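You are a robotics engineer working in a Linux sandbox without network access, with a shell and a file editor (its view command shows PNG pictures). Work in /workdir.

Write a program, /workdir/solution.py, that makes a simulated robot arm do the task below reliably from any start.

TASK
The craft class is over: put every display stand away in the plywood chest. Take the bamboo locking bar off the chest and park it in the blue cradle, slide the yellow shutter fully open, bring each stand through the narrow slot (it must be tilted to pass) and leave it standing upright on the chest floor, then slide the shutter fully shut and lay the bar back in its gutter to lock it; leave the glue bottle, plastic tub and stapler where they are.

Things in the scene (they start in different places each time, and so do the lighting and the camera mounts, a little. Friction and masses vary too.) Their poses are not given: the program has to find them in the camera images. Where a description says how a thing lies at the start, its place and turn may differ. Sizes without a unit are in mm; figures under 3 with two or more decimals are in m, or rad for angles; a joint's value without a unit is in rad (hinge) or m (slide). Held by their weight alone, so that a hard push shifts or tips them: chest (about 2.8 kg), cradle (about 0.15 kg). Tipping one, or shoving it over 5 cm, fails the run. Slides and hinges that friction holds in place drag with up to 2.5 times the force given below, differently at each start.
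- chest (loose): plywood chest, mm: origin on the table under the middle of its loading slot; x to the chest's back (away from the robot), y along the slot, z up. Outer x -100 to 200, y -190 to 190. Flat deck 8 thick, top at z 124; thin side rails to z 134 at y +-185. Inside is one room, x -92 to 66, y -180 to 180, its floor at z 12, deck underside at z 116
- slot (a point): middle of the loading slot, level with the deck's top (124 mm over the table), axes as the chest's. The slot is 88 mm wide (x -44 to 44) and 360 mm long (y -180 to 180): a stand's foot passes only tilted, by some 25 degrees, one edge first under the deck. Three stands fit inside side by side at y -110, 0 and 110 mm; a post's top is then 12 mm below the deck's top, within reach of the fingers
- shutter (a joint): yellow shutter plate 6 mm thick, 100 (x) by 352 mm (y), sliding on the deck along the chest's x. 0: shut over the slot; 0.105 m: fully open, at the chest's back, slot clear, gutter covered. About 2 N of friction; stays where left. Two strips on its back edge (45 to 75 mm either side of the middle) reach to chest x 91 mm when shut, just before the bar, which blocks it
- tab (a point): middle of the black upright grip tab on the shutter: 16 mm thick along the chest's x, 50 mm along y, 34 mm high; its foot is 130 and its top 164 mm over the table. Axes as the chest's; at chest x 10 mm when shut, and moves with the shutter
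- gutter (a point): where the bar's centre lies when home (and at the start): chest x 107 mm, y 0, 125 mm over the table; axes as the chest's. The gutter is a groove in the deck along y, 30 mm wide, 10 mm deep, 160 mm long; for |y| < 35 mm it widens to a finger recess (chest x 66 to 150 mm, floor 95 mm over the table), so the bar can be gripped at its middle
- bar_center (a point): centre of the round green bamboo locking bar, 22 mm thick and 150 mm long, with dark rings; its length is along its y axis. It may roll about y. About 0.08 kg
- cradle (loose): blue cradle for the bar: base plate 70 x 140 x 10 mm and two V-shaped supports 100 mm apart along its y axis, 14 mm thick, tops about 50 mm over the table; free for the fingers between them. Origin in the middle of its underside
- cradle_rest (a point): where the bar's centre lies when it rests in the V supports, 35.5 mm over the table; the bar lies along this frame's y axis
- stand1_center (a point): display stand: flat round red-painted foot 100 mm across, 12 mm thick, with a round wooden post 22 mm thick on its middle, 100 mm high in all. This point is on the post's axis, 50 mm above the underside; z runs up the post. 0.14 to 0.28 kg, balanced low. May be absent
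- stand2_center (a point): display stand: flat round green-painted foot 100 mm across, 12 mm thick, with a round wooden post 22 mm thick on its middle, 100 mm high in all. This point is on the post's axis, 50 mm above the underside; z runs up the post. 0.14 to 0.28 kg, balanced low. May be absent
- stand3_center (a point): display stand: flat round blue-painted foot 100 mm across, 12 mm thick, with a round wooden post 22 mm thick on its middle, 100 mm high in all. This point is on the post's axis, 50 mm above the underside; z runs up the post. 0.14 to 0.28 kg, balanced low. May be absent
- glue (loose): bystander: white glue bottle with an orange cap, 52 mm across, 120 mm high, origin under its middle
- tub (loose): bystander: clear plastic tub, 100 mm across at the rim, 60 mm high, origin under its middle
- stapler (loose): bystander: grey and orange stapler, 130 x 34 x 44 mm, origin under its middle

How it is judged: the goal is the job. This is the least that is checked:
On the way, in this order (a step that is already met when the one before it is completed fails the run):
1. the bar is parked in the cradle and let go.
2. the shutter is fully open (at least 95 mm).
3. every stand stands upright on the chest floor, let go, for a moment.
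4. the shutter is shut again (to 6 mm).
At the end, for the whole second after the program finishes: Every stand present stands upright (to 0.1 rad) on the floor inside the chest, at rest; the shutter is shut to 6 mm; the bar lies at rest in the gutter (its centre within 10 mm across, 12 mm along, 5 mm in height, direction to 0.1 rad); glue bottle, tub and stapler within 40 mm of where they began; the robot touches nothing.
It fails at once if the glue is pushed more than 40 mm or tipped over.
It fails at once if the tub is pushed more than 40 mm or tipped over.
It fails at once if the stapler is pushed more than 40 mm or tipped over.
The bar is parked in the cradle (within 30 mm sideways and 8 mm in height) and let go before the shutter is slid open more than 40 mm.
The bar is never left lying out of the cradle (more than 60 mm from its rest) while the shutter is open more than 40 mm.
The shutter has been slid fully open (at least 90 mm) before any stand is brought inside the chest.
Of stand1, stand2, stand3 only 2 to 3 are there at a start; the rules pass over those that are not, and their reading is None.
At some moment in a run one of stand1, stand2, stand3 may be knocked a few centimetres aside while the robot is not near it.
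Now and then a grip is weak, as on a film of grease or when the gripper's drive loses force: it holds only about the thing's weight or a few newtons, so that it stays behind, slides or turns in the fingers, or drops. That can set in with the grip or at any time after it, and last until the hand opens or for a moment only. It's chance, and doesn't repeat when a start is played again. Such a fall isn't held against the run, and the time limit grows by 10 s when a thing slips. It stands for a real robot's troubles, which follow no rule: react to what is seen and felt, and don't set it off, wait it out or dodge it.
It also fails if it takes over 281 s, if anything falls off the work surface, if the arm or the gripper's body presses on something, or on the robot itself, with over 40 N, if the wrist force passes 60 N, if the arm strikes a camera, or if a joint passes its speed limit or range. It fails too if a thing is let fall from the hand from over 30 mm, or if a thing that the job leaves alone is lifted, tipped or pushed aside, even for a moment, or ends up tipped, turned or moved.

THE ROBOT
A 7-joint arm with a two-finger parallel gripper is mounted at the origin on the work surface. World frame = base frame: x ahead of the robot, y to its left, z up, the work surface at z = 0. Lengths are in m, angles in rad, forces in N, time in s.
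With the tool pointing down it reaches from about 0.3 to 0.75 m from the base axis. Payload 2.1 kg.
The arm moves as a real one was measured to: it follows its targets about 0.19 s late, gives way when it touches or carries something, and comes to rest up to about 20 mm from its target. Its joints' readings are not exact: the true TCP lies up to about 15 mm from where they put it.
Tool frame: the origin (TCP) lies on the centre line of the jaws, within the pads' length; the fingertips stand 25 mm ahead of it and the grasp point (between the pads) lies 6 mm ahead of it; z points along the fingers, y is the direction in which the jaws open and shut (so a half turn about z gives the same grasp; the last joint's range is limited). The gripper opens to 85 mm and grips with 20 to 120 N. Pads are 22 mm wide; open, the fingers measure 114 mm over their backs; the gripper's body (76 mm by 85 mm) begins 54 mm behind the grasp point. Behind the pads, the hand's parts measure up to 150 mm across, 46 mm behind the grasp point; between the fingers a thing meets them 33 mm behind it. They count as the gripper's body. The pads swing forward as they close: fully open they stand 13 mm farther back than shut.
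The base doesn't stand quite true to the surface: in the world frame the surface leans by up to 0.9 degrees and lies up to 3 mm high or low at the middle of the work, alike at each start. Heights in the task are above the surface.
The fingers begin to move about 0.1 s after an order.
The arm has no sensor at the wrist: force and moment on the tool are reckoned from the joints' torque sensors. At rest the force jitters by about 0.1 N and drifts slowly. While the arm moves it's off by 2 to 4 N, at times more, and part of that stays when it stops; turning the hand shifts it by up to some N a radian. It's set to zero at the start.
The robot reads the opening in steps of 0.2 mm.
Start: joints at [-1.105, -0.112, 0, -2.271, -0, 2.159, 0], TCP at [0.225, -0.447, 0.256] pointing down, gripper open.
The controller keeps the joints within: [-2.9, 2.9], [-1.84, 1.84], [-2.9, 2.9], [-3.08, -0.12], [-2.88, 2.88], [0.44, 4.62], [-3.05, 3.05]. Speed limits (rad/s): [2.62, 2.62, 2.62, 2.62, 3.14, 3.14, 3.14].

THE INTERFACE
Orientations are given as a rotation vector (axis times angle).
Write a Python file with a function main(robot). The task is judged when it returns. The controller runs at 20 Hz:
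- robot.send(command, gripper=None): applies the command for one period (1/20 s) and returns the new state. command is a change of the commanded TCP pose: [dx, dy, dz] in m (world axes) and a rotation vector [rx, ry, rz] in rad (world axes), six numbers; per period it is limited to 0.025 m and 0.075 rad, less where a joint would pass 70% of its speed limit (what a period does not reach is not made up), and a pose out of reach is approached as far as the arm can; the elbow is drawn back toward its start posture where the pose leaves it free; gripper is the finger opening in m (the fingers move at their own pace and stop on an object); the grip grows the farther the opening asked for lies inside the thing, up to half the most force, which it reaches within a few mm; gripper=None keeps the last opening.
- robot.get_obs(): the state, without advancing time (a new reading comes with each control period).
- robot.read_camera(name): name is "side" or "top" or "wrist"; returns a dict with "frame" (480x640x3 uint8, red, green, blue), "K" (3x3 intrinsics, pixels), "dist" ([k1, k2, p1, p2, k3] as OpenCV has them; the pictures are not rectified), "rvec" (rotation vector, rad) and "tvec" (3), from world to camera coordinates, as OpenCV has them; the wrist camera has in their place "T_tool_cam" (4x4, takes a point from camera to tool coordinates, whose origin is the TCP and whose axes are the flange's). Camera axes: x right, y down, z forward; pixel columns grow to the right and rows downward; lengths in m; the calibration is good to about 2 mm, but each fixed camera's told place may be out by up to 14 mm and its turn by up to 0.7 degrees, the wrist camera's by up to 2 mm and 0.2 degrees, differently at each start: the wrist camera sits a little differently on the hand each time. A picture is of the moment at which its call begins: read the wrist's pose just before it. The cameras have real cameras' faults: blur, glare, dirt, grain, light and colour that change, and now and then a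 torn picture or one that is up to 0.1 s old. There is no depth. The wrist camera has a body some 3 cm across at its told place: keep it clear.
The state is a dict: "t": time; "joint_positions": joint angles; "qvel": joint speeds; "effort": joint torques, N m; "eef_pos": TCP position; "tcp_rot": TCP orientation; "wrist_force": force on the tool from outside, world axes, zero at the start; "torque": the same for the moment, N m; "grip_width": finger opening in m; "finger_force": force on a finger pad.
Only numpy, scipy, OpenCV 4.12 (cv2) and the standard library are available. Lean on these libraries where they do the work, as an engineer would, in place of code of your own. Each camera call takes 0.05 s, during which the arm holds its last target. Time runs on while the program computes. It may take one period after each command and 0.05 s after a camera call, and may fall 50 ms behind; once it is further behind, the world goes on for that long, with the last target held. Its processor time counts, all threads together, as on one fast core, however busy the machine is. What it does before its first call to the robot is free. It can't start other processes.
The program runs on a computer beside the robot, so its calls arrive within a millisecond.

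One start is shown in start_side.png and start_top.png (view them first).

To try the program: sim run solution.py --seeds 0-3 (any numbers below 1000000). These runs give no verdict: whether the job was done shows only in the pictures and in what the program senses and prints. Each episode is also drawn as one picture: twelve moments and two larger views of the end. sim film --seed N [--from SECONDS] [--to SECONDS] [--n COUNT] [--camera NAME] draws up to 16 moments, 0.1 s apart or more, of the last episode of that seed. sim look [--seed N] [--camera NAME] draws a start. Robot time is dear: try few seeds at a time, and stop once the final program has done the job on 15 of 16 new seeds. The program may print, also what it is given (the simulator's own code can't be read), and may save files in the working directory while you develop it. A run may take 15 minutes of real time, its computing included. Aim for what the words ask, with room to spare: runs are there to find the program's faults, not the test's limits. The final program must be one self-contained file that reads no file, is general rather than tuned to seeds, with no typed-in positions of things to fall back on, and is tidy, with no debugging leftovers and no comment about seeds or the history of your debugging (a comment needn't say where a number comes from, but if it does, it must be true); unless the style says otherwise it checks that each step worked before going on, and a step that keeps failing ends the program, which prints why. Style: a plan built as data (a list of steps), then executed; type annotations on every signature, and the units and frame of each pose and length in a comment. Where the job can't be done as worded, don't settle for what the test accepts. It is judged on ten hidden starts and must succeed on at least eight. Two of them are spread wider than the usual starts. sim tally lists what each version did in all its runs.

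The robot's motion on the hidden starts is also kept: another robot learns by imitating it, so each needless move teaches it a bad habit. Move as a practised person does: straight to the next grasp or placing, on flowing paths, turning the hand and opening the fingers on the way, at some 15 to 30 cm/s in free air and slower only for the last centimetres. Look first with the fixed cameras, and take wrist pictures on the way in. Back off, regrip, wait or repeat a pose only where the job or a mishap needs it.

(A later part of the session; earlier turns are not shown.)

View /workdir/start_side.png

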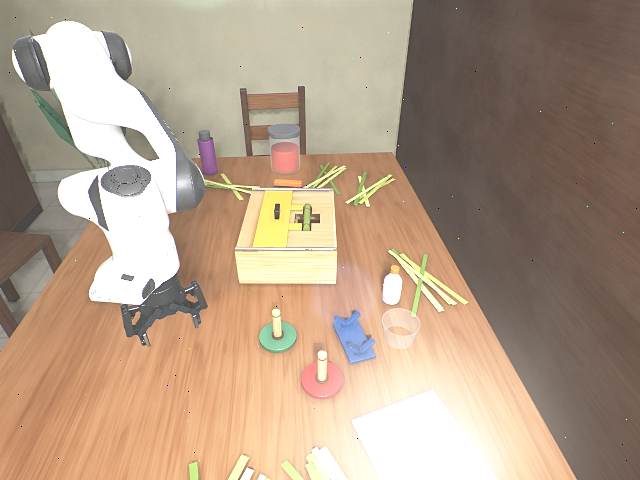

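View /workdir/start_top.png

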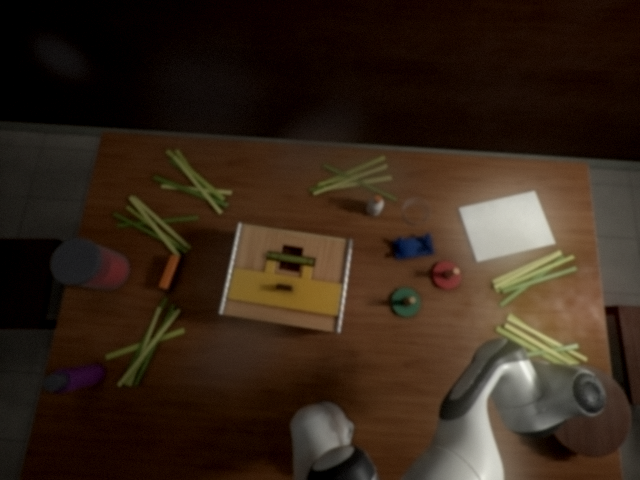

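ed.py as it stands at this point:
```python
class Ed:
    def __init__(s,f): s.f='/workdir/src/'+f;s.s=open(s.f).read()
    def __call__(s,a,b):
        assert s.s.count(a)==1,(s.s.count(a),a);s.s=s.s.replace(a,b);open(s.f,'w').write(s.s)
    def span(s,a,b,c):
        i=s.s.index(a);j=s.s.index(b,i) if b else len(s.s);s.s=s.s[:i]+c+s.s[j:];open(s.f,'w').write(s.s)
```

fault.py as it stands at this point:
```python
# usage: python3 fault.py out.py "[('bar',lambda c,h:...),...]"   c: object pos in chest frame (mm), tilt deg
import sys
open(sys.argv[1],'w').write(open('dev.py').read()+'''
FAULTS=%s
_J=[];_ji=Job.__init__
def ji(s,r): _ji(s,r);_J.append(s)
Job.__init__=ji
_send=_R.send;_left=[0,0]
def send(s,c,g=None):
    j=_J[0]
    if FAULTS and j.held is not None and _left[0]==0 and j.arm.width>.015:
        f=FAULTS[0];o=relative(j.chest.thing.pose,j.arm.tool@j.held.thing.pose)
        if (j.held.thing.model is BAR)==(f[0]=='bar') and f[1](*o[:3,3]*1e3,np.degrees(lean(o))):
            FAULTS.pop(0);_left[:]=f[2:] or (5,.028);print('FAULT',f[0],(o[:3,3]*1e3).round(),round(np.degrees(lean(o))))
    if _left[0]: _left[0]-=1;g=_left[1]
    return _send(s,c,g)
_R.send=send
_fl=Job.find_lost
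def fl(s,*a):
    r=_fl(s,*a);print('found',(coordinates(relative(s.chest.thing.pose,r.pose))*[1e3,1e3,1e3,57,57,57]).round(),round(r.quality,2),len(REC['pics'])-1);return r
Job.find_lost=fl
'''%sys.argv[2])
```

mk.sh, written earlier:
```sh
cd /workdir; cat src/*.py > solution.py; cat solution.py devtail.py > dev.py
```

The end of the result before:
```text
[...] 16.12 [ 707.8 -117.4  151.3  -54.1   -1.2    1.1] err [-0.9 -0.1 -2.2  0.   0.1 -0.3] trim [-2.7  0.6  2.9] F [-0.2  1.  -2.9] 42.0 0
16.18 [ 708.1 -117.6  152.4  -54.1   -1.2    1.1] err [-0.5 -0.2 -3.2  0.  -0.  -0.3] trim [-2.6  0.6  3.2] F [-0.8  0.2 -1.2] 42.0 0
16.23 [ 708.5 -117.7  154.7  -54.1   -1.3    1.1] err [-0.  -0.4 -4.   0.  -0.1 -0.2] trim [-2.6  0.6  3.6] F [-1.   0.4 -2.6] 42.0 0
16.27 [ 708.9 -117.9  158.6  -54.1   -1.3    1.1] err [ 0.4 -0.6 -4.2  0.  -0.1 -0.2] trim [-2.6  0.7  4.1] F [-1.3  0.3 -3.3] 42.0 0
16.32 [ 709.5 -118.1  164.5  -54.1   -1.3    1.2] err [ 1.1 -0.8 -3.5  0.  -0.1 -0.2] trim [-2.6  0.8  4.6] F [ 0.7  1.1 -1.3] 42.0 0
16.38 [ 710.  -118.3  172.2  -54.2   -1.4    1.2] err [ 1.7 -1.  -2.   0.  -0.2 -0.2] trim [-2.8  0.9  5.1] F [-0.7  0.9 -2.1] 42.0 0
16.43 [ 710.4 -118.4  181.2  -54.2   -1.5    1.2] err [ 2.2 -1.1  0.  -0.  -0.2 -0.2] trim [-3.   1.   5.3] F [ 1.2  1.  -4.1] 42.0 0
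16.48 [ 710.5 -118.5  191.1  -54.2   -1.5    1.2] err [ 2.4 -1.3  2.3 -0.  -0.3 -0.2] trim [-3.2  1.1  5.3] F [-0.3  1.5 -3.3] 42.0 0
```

```bash
cd /workdir && python3 - <<'E'
from ed import Ed
r=Ed('e_job.py')
r('''        self.arm.grip(max(self.arm.opening, NARROW))
        self.arm.tare()
''','''        self.arm.grip(max(self.arm.opening, NARROW))
''')
r("self.arm.follow([Leg(lambda: clear, BRISK)])","self.arm.follow([Leg(lambda: clear, BRISK)], limit=2 * BUMP_FORCE)")
E
sh mk.sh
python3 fault.py f1.py "[]"
cat >> f1.py <<'E'
_fp=Job.free_place;_c=[0]
def fp(s):
    _c[0]+=1
    return 0.04 if _c[0]==1 else _fp(s)
Job.free_place=fp
E
sim run f1.py --seeds 19 2>&1 | tail -30
```

```text
seed 19: ran (80.83 s, 0.68 s of it while the program computed)
  peaks (forces smoothed over 0.04 s; joint_speed as a share of its limit): {'wrist_N': 7.83, 'joint_speed': 0.49}
  printed:
    [29.0] Trying to stow the red stand: the stand leaves no room for the others.
    [30.4] found [-4. 39.  6.  6. -1.  0.] 0.99 32
    [79.5] The stands are put away and the chest is locked.
    rec 14290
seed 19 drawn, picture: /workdir/pics/film_47_19.png
1 run
```

```bash
cd /workdir && python3 summ.py 14290; sim run solution.py --seeds 21-24 2>&1 | tail -40
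```

```text
14290 down dz7.0 F5.1 | slot F3.5 e[8.8 5.2] | down dz2.9 F5.5 | down dz0.8 F1.3 | slot F4.3 e[7.4 3.7] | down dz1.7 F-0.9 | slot F5.0 e[5.8 3.8] | down dz2.6 F4.9 | down dz1.3 F3.6
    q {'chest': (27, 0.89, 0.93), 'bar': (23, 0.73, 0.91), 'cradle': (14, 0.65, 0.81), 'red': (27, 0.17, 0.83), 'blue': (10, 0.78, 0.86), 'green': (10, 0.78, 0.88)}
    bar [109.1  -1.2 124.6] shutter -0.1 max 105.3 chest moved [-1.5  0.5 -0. ] placed [array([-8.1, 42. ,  9.3]), array([-5.2, 39.1, 11.5]), array([-4.2, 38.9,  5.8]), array([-3.7, 39.3,  3.6]), array([-3.7, 39.3,  3.8]), array([-3.8, 39.3,  4.6]), array([-4.2, 39.4,  3.9]), array([-4.5, 39.9,  4.6]), array([-5. , 40.5,  5.4]), array([-16.3, 112.8,   9.7]), array([-7.5, -0.6,  9.3]), array([  -8.4, -114.3,   11.2])]
seed 21: ran (77.15 s, 0.75 s of it while the program computed)
  peaks (forces smoothed over 0.04 s; joint_speed as a share of its limit): {'wrist_N': 9.81, 'joint_speed': 0.53}
  printed:
    Trying to stow the blue stand: the grip is weak.
    The stands are put away and the chest is locked.
seed 22: ran (72.69 s, 0.79 s of it while the program computed)
  peaks (forces smoothed over 0.04 s; joint_speed as a share of its limit): {'wrist_N': 11.97, 'joint_speed': 0.46}
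  printed:
    The stands are put away and the chest is locked.
seed 23: ran (64.62 s, 0.77 s of it while the program computed)
  peaks (forces smoothed over 0.04 s; joint_speed as a share of its limit): {'wrist_N': 10.32, 'joint_speed': 0.53}
  printed:
    Trying to park the bar in the cradle: the grip is weak.
    The stands are put away and the chest is locked.
seed 24: ran (61.04 s, 0.79 s of it while the program computed)
  peaks (forces smoothed over 0.04 s; joint_speed as a share of its limit): {'wrist_N': 9.42, 'joint_speed': 0.44}
  printed:
    The stands are put away and the chest is locked.
seed 21 drawn, picture: /workdir/pics/film_51_21.png
seed 22 drawn, picture: /workdir/pics/film_51_22.png
seed 23 drawn, picture: /workdir/pics/film_51_23.png
seed 24 drawn, picture: /workdir/pics/film_51_24.png
4 run
```

```bash
cd /workdir && cat > sheet.py <<'E'
import sys,subprocess,re,cv2,glob,os,numpy as np
rows=[]
for a in sys.argv[1:]:
    s,T=a.split(':');T=float(T)
    end=cv2.imread(max((f for f in glob.glob(f'pics/film_*_{s}.png') if cv2.imread(f).shape[0]==1125),key=os.path.getmtime))[675:]
    o=subprocess.run(f'sim film --seed {s} --from {T-17.2:.1f} --to {T-15.2:.1f} --n 2 --camera wrist',shell=True,capture_output=True,text=True).stdout
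    im=cv2.imread(re.findall(r'/\S+\.png',o)[-1]);print(im.shape)
    end=cv2.resize(end,(800,300),interpolation=cv2.INTER_AREA)
    im=cv2.resize(im,(int(im.shape[1]*300/im.shape[0]),300),interpolation=cv2.INTER_AREA)
    r=np.hstack([im,end]);cv2.putText(r,s,(5,290),0,1,(0,255,255),2);rows.append(r)
cv2.imwrite('pics/sheet.png',np.vstack(rows))
E
python3 sheet.py 21:77.15 22:72.69 23:64.62 24:61.04
```

View /workdir/pics/sheet.png

```text
(450, 1200, 3)
(450, 1200, 3)
(450, 1200, 3)
(450, 1200, 3)
```

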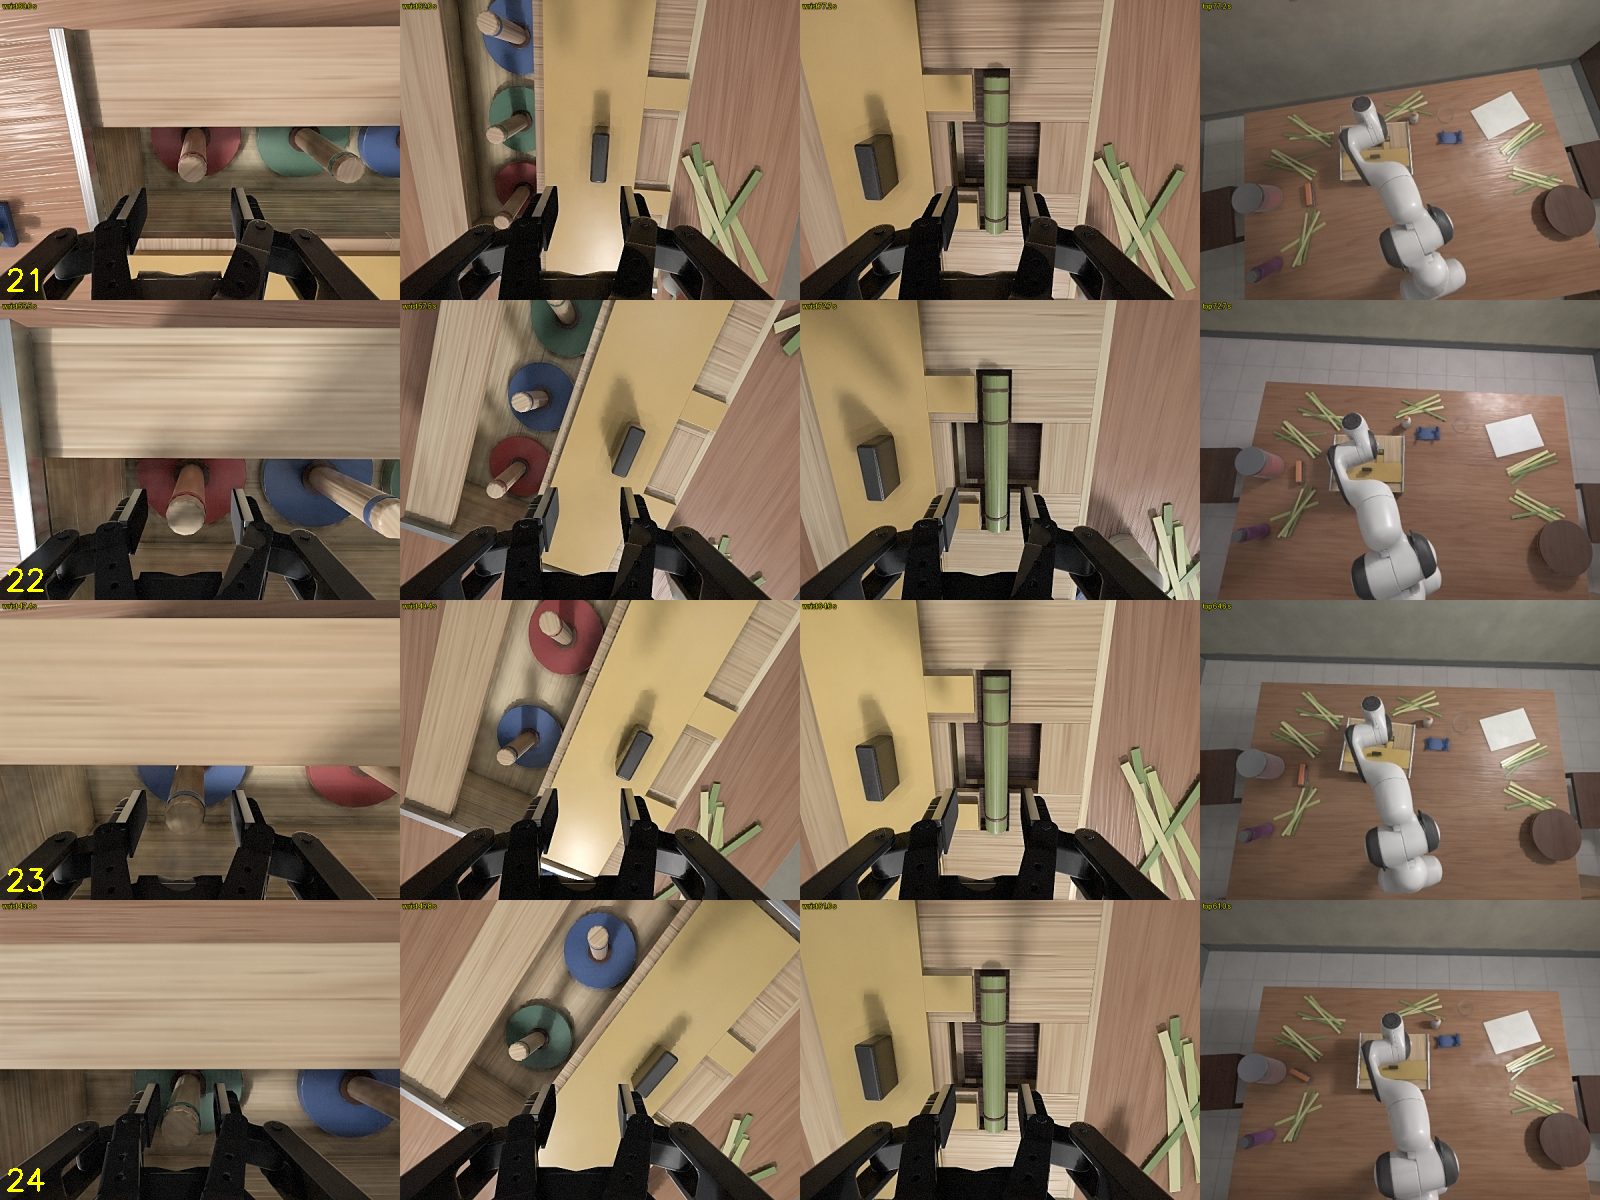

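```bash
cd /workdir && sim run solution.py --seeds 25-28 2>&1 | tee o.txt | grep -v drawn; python3 sheet.py $(sed -n 's/^seed \([0-9]*\): ran (\([0-9.]*\) s.*/\1:\2/p' o.txt) >/dev/null
```

View /workdir/pics/sheet.png

```text
seed 25: ran (59.73 s, 1.12 s of it while the program computed)
  peaks (forces smoothed over 0.04 s; joint_speed as a share of its limit): {'wrist_N': 8.88, 'joint_speed': 0.46}
  printed:
    The stands are put away and the chest is locked.
seed 26: ran (63.12 s, 0.57 s of it while the program computed)
  peaks (forces smoothed over 0.04 s; joint_speed as a share of its limit): {'wrist_N': 10.62, 'joint_speed': 0.43}
  printed:
    Trying to park the bar in the cradle: the grip is weak.
    The stands are put away and the chest is locked.
seed 27: ran (57.68 s, 0.58 s of it while the program computed)
  peaks (forces smoothed over 0.04 s; joint_speed as a share of its limit): {'wrist_N': 10.1, 'joint_speed': 0.44}
  printed:
    The stands are put away and the chest is locked.
seed 28: ran (59.58 s, 0.72 s of it while the program computed)
  peaks (forces smoothed over 0.04 s; joint_speed as a share of its limit): {'wrist_N': 7.52, 'joint_speed': 0.49}
  printed:
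    The stands are put away and the chest is locked.
4 run
```

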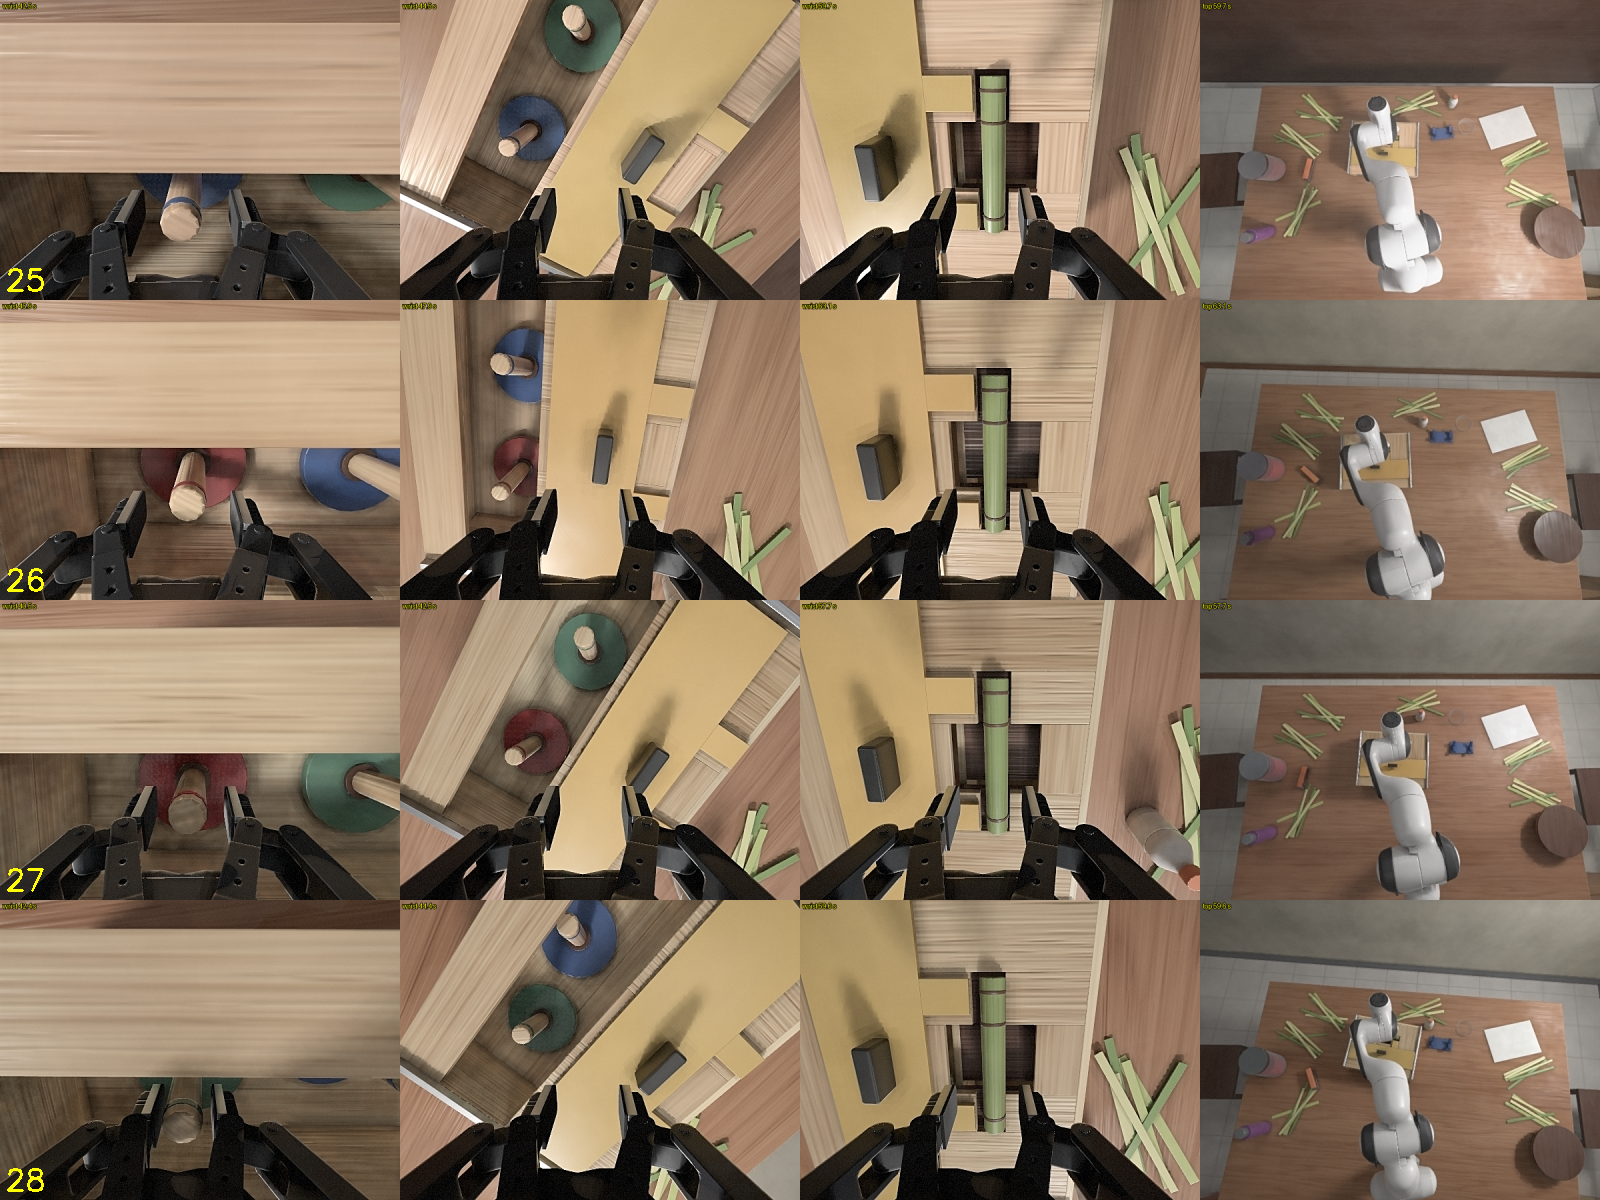

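```bash
cd /workdir && sim run solution.py --seeds 29-32 2>&1 | tee o.txt | grep -v drawn; python3 sheet.py $(sed -n 's/^seed \([0-9]*\): ran (\([0-9.]*\) s.*/\1:\2/p' o.txt) >/dev/null
```

View /workdir/pics/sheet.png

```text
seed 29: ran (81.65 s, 0.65 s of it while the program computed)
  peaks (forces smoothed over 0.04 s; joint_speed as a share of its limit): {'wrist_N': 11.65, 'joint_speed': 0.45}
  printed:
    Trying to stow the blue stand: the grip is weak.
    Trying to stow the blue stand: the grip is weak.
    The stands are put away and the chest is locked.
seed 30: ran (60.62 s, 0.57 s of it while the program computed)
  peaks (forces smoothed over 0.04 s; joint_speed as a share of its limit): {'wrist_N': 9.78, 'joint_speed': 0.44}
  printed:
    The stands are put away and the chest is locked.
seed 31: ran (72.78 s, 0.57 s of it while the program computed)
  peaks (forces smoothed over 0.04 s; joint_speed as a share of its limit): {'wrist_N': 10.25, 'joint_speed': 0.46}
  printed:
    The stands are put away and the chest is locked.
seed 32: ran (59.06 s, 0.76 s of it while the program computed)
  peaks (forces smoothed over 0.04 s; joint_speed as a share of its limit): {'wrist_N': 7.81, 'joint_speed': 0.48}
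  printed:
    The stands are put away and the chest is locked.
4 run
```

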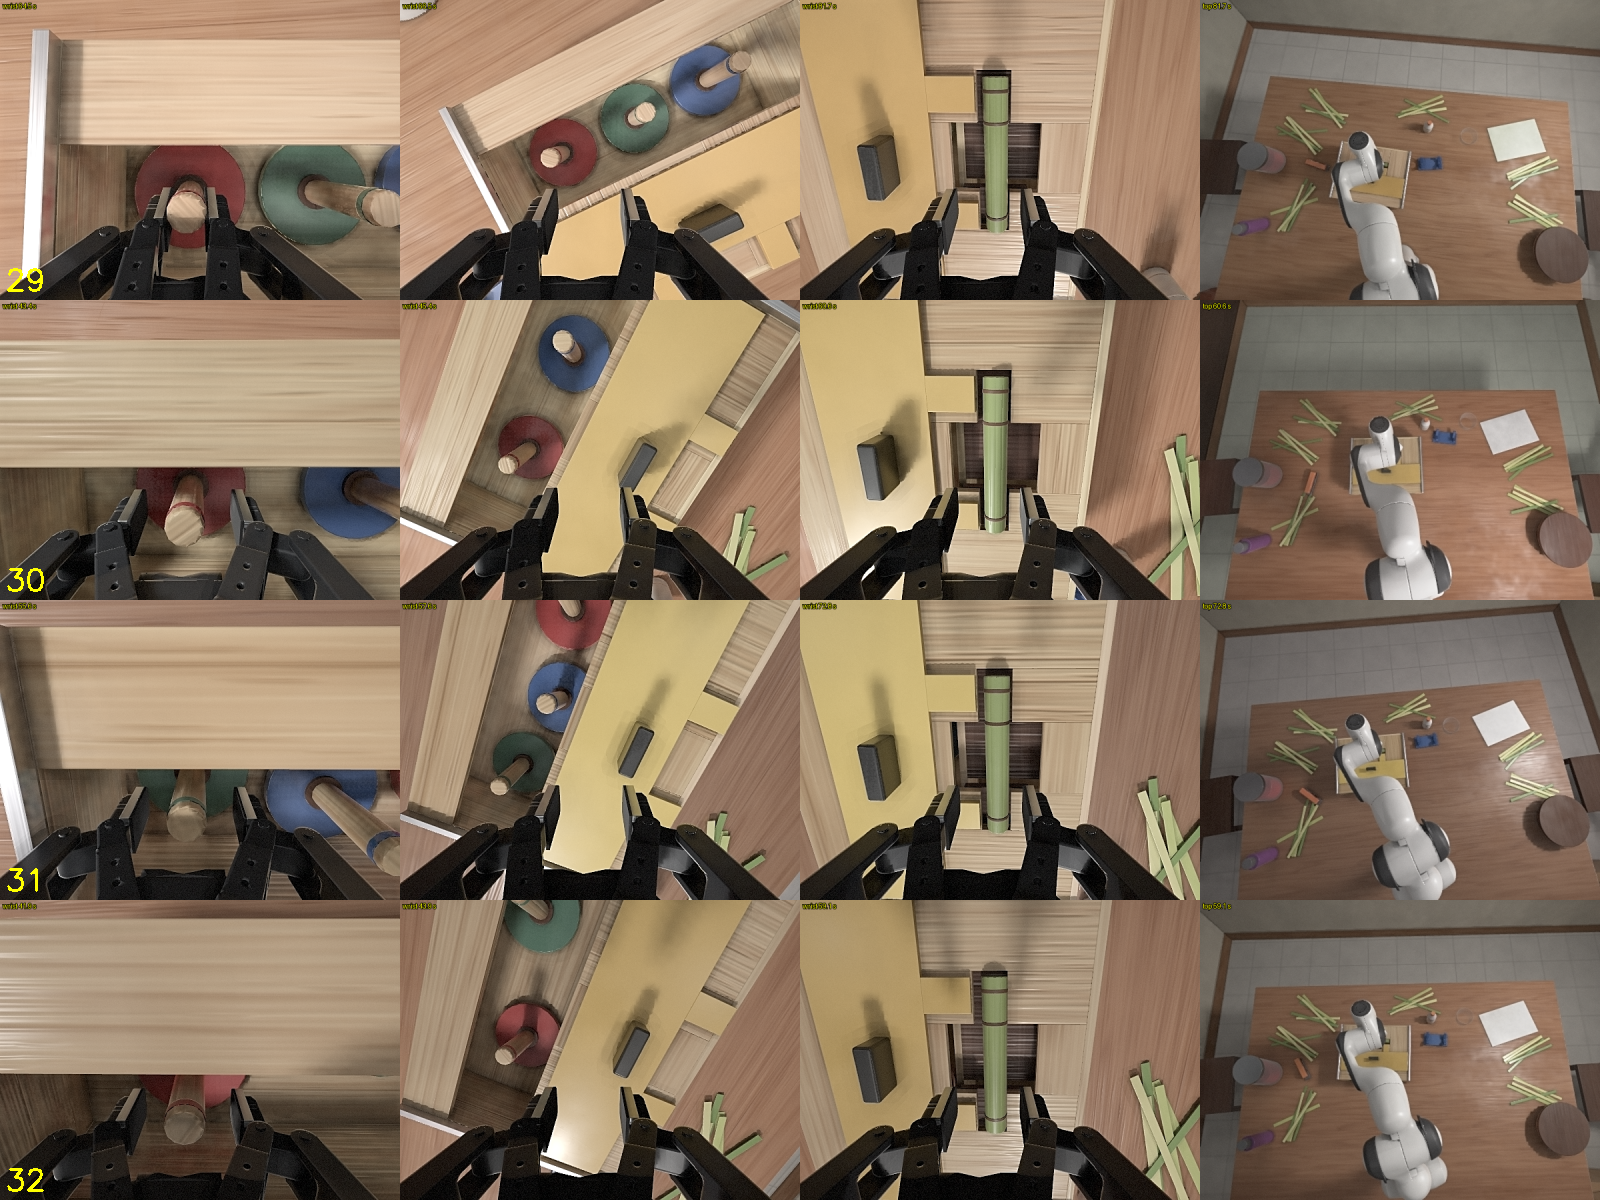

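```bash
cd /workdir && sim run solution.py --seeds 33-36 2>&1 | tee o.txt | grep -v drawn; python3 sheet.py $(sed -n 's/^seed \([0-9]*\): ran (\([0-9.]*\) s.*/\1:\2/p' o.txt) >/dev/null
python3 - <<'E'
import cv2,glob,os,numpy as np
t=[]
for s in range(21,37):
    im=cv2.imread(max((f for f in glob.glob(f'pics/film_*_{s}.png') if cv2.imread(f).shape[0]==1125),key=os.path.getmtime))
    r=np.hstack([im[:225,30:270],im[450:675,930:1170]]);cv2.putText(r,str(s),(5,215),0,.8,(0,255,255),2);t.append(r)
cv2.imwrite('pics/sides.png',np.vstack([np.hstack(t[i:i+4]) for i in range(0,16,4)]))
E
sim tally | tail -4
```

View /workdir/pics/sheet.png

View /workdir/pics/sides.png

```text
seed 33: ran (76.14 s, 0.54 s of it while the program computed)
  peaks (forces smoothed over 0.04 s; joint_speed as a share of its limit): {'wrist_N': 11.92, 'joint_speed': 0.44}
  printed:
    The stands are put away and the chest is locked.
seed 34: ran (71.57 s, 0.87 s of it while the program computed)
  peaks (forces smoothed over 0.04 s; joint_speed as a share of its limit): {'wrist_N': 8.48, 'joint_speed': 0.45}
  printed:
    The stands are put away and the chest is locked.
seed 35: ran (61.64 s, 0.64 s of it while the program computed)
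  peaks (forces smoothed over 0.04 s; joint_speed as a share of its limit): {'wrist_N': 8.87, 'joint_speed': 0.43}
  printed:
    The stands are put away and the chest is locked.
seed 36: ran (73.89 s, 0.89 s of it while the program computed)
  peaks (forces smoothed over 0.04 s; joint_speed as a share of its limit): {'wrist_N': 10.35, 'joint_speed': 0.44}
  printed:
    Trying to lay the bar in the gutter: the grip is weak.
    The stands are put away and the chest is locked.
4 run
version 18, f1.py: 1 runs, on seeds 19; peak wrist force 10 N, highest fall 10 mm, largest shift of a thing to be left alone 0 mm
version 19, f1.py: 1 runs, on seeds 19; peak wrist force 27 N, highest fall 100 mm, largest shift of a thing to be left alone 3 mm
version 20, f1.py: 1 runs, on seeds 19; peak wrist force 8 N, highest fall 1 mm, largest shift of a thing to be left alone 0 mm
version 21, solution.py as it stands: 16 runs, on seeds 21-36; peak wrist force 12 N, highest fall 2 mm, largest shift of a thing to be left alone 0 mm
```

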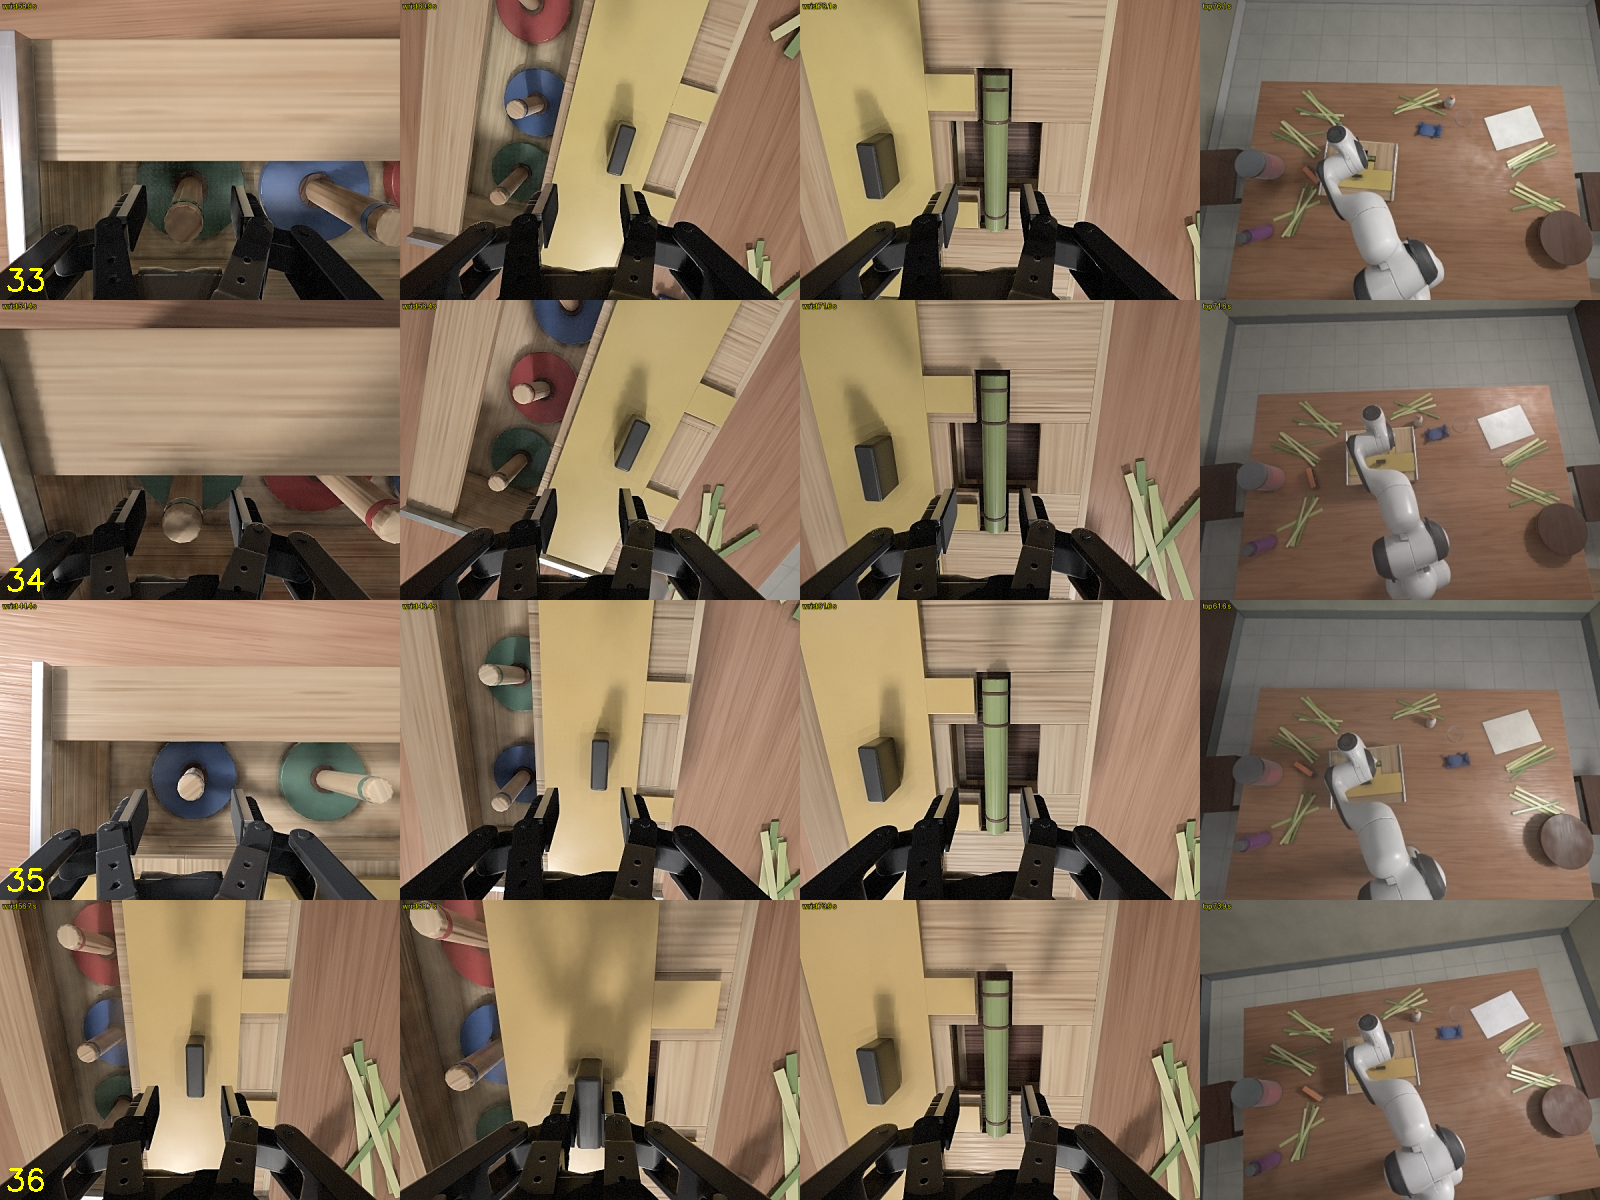

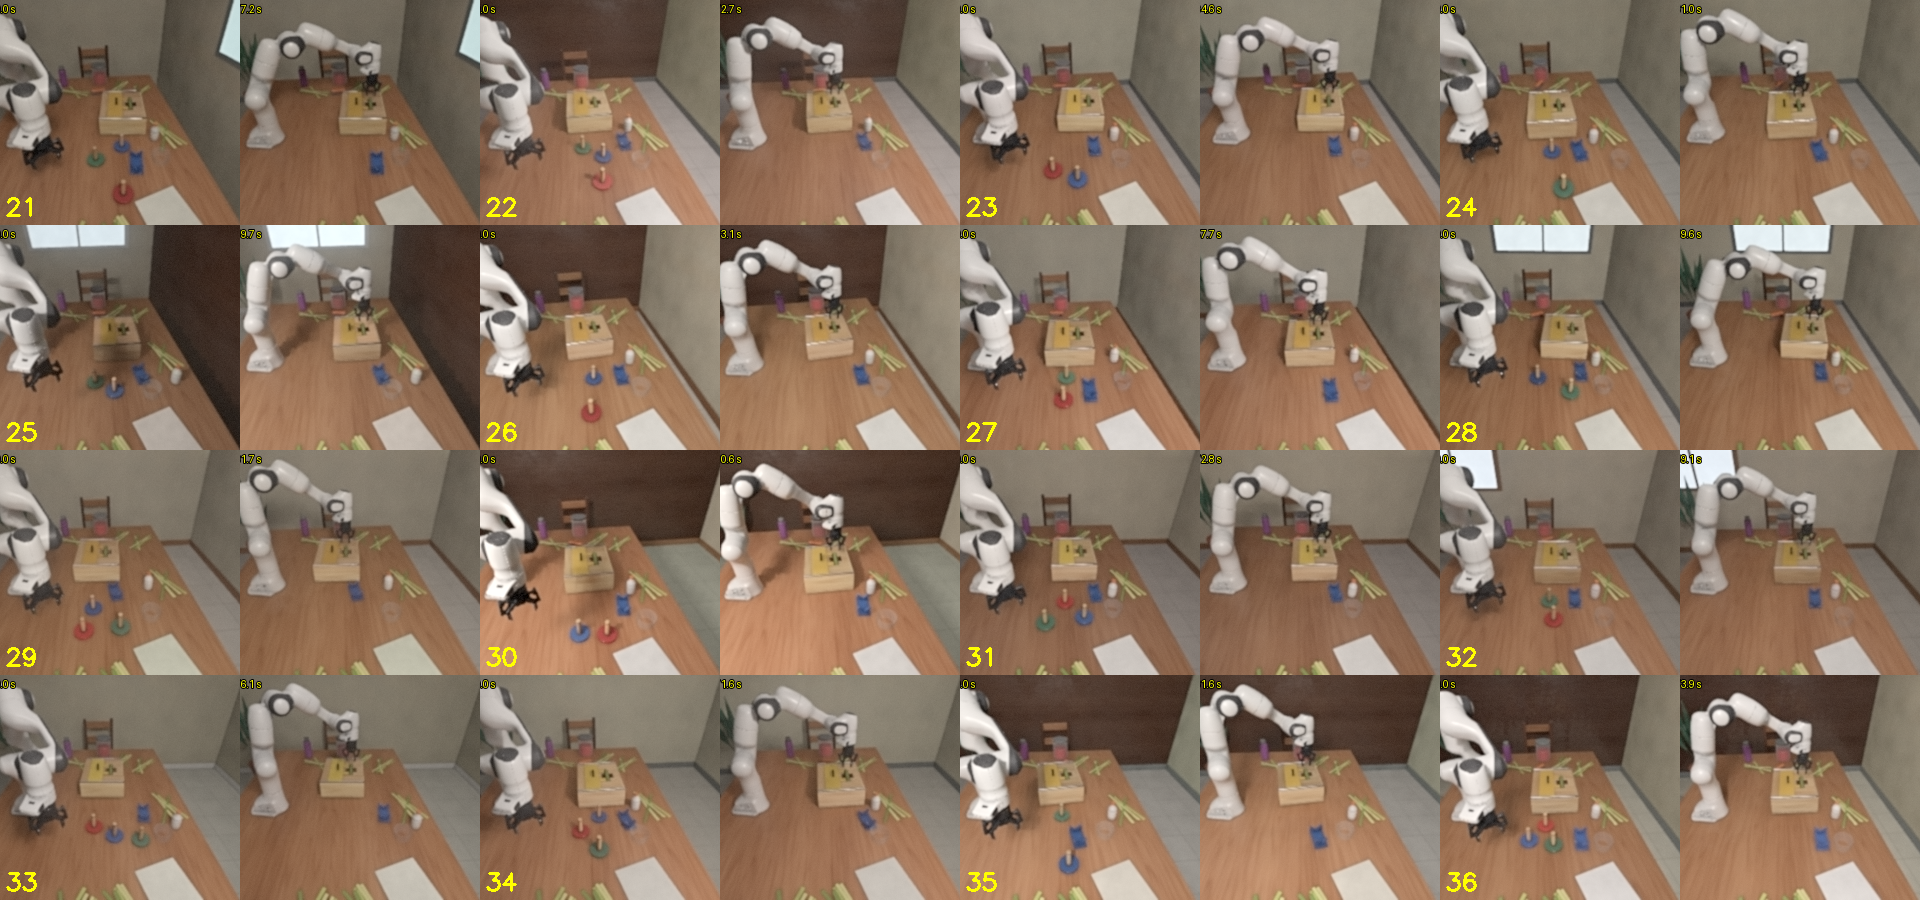

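```bash
cd /workdir && grep -n -i -E "seed|debug|open\(|pickle|print\(" solution.py; wc -l solution.py; sim tally | tail -1
```

```text
1363:                print(f"Trying to {step.name}: {setback}.")
1366:            print(f"Stopping: could not {step.name} in {ATTEMPTS} tries.")
1374:        print("The stands are put away and the chest is locked.")
1374 solution.py
version 21, solution.py as it stands: 16 runs, on seeds 21-36; peak wrist force 12 N, highest fall 2 mm, largest shift of a thing to be left alone 0 mm
```

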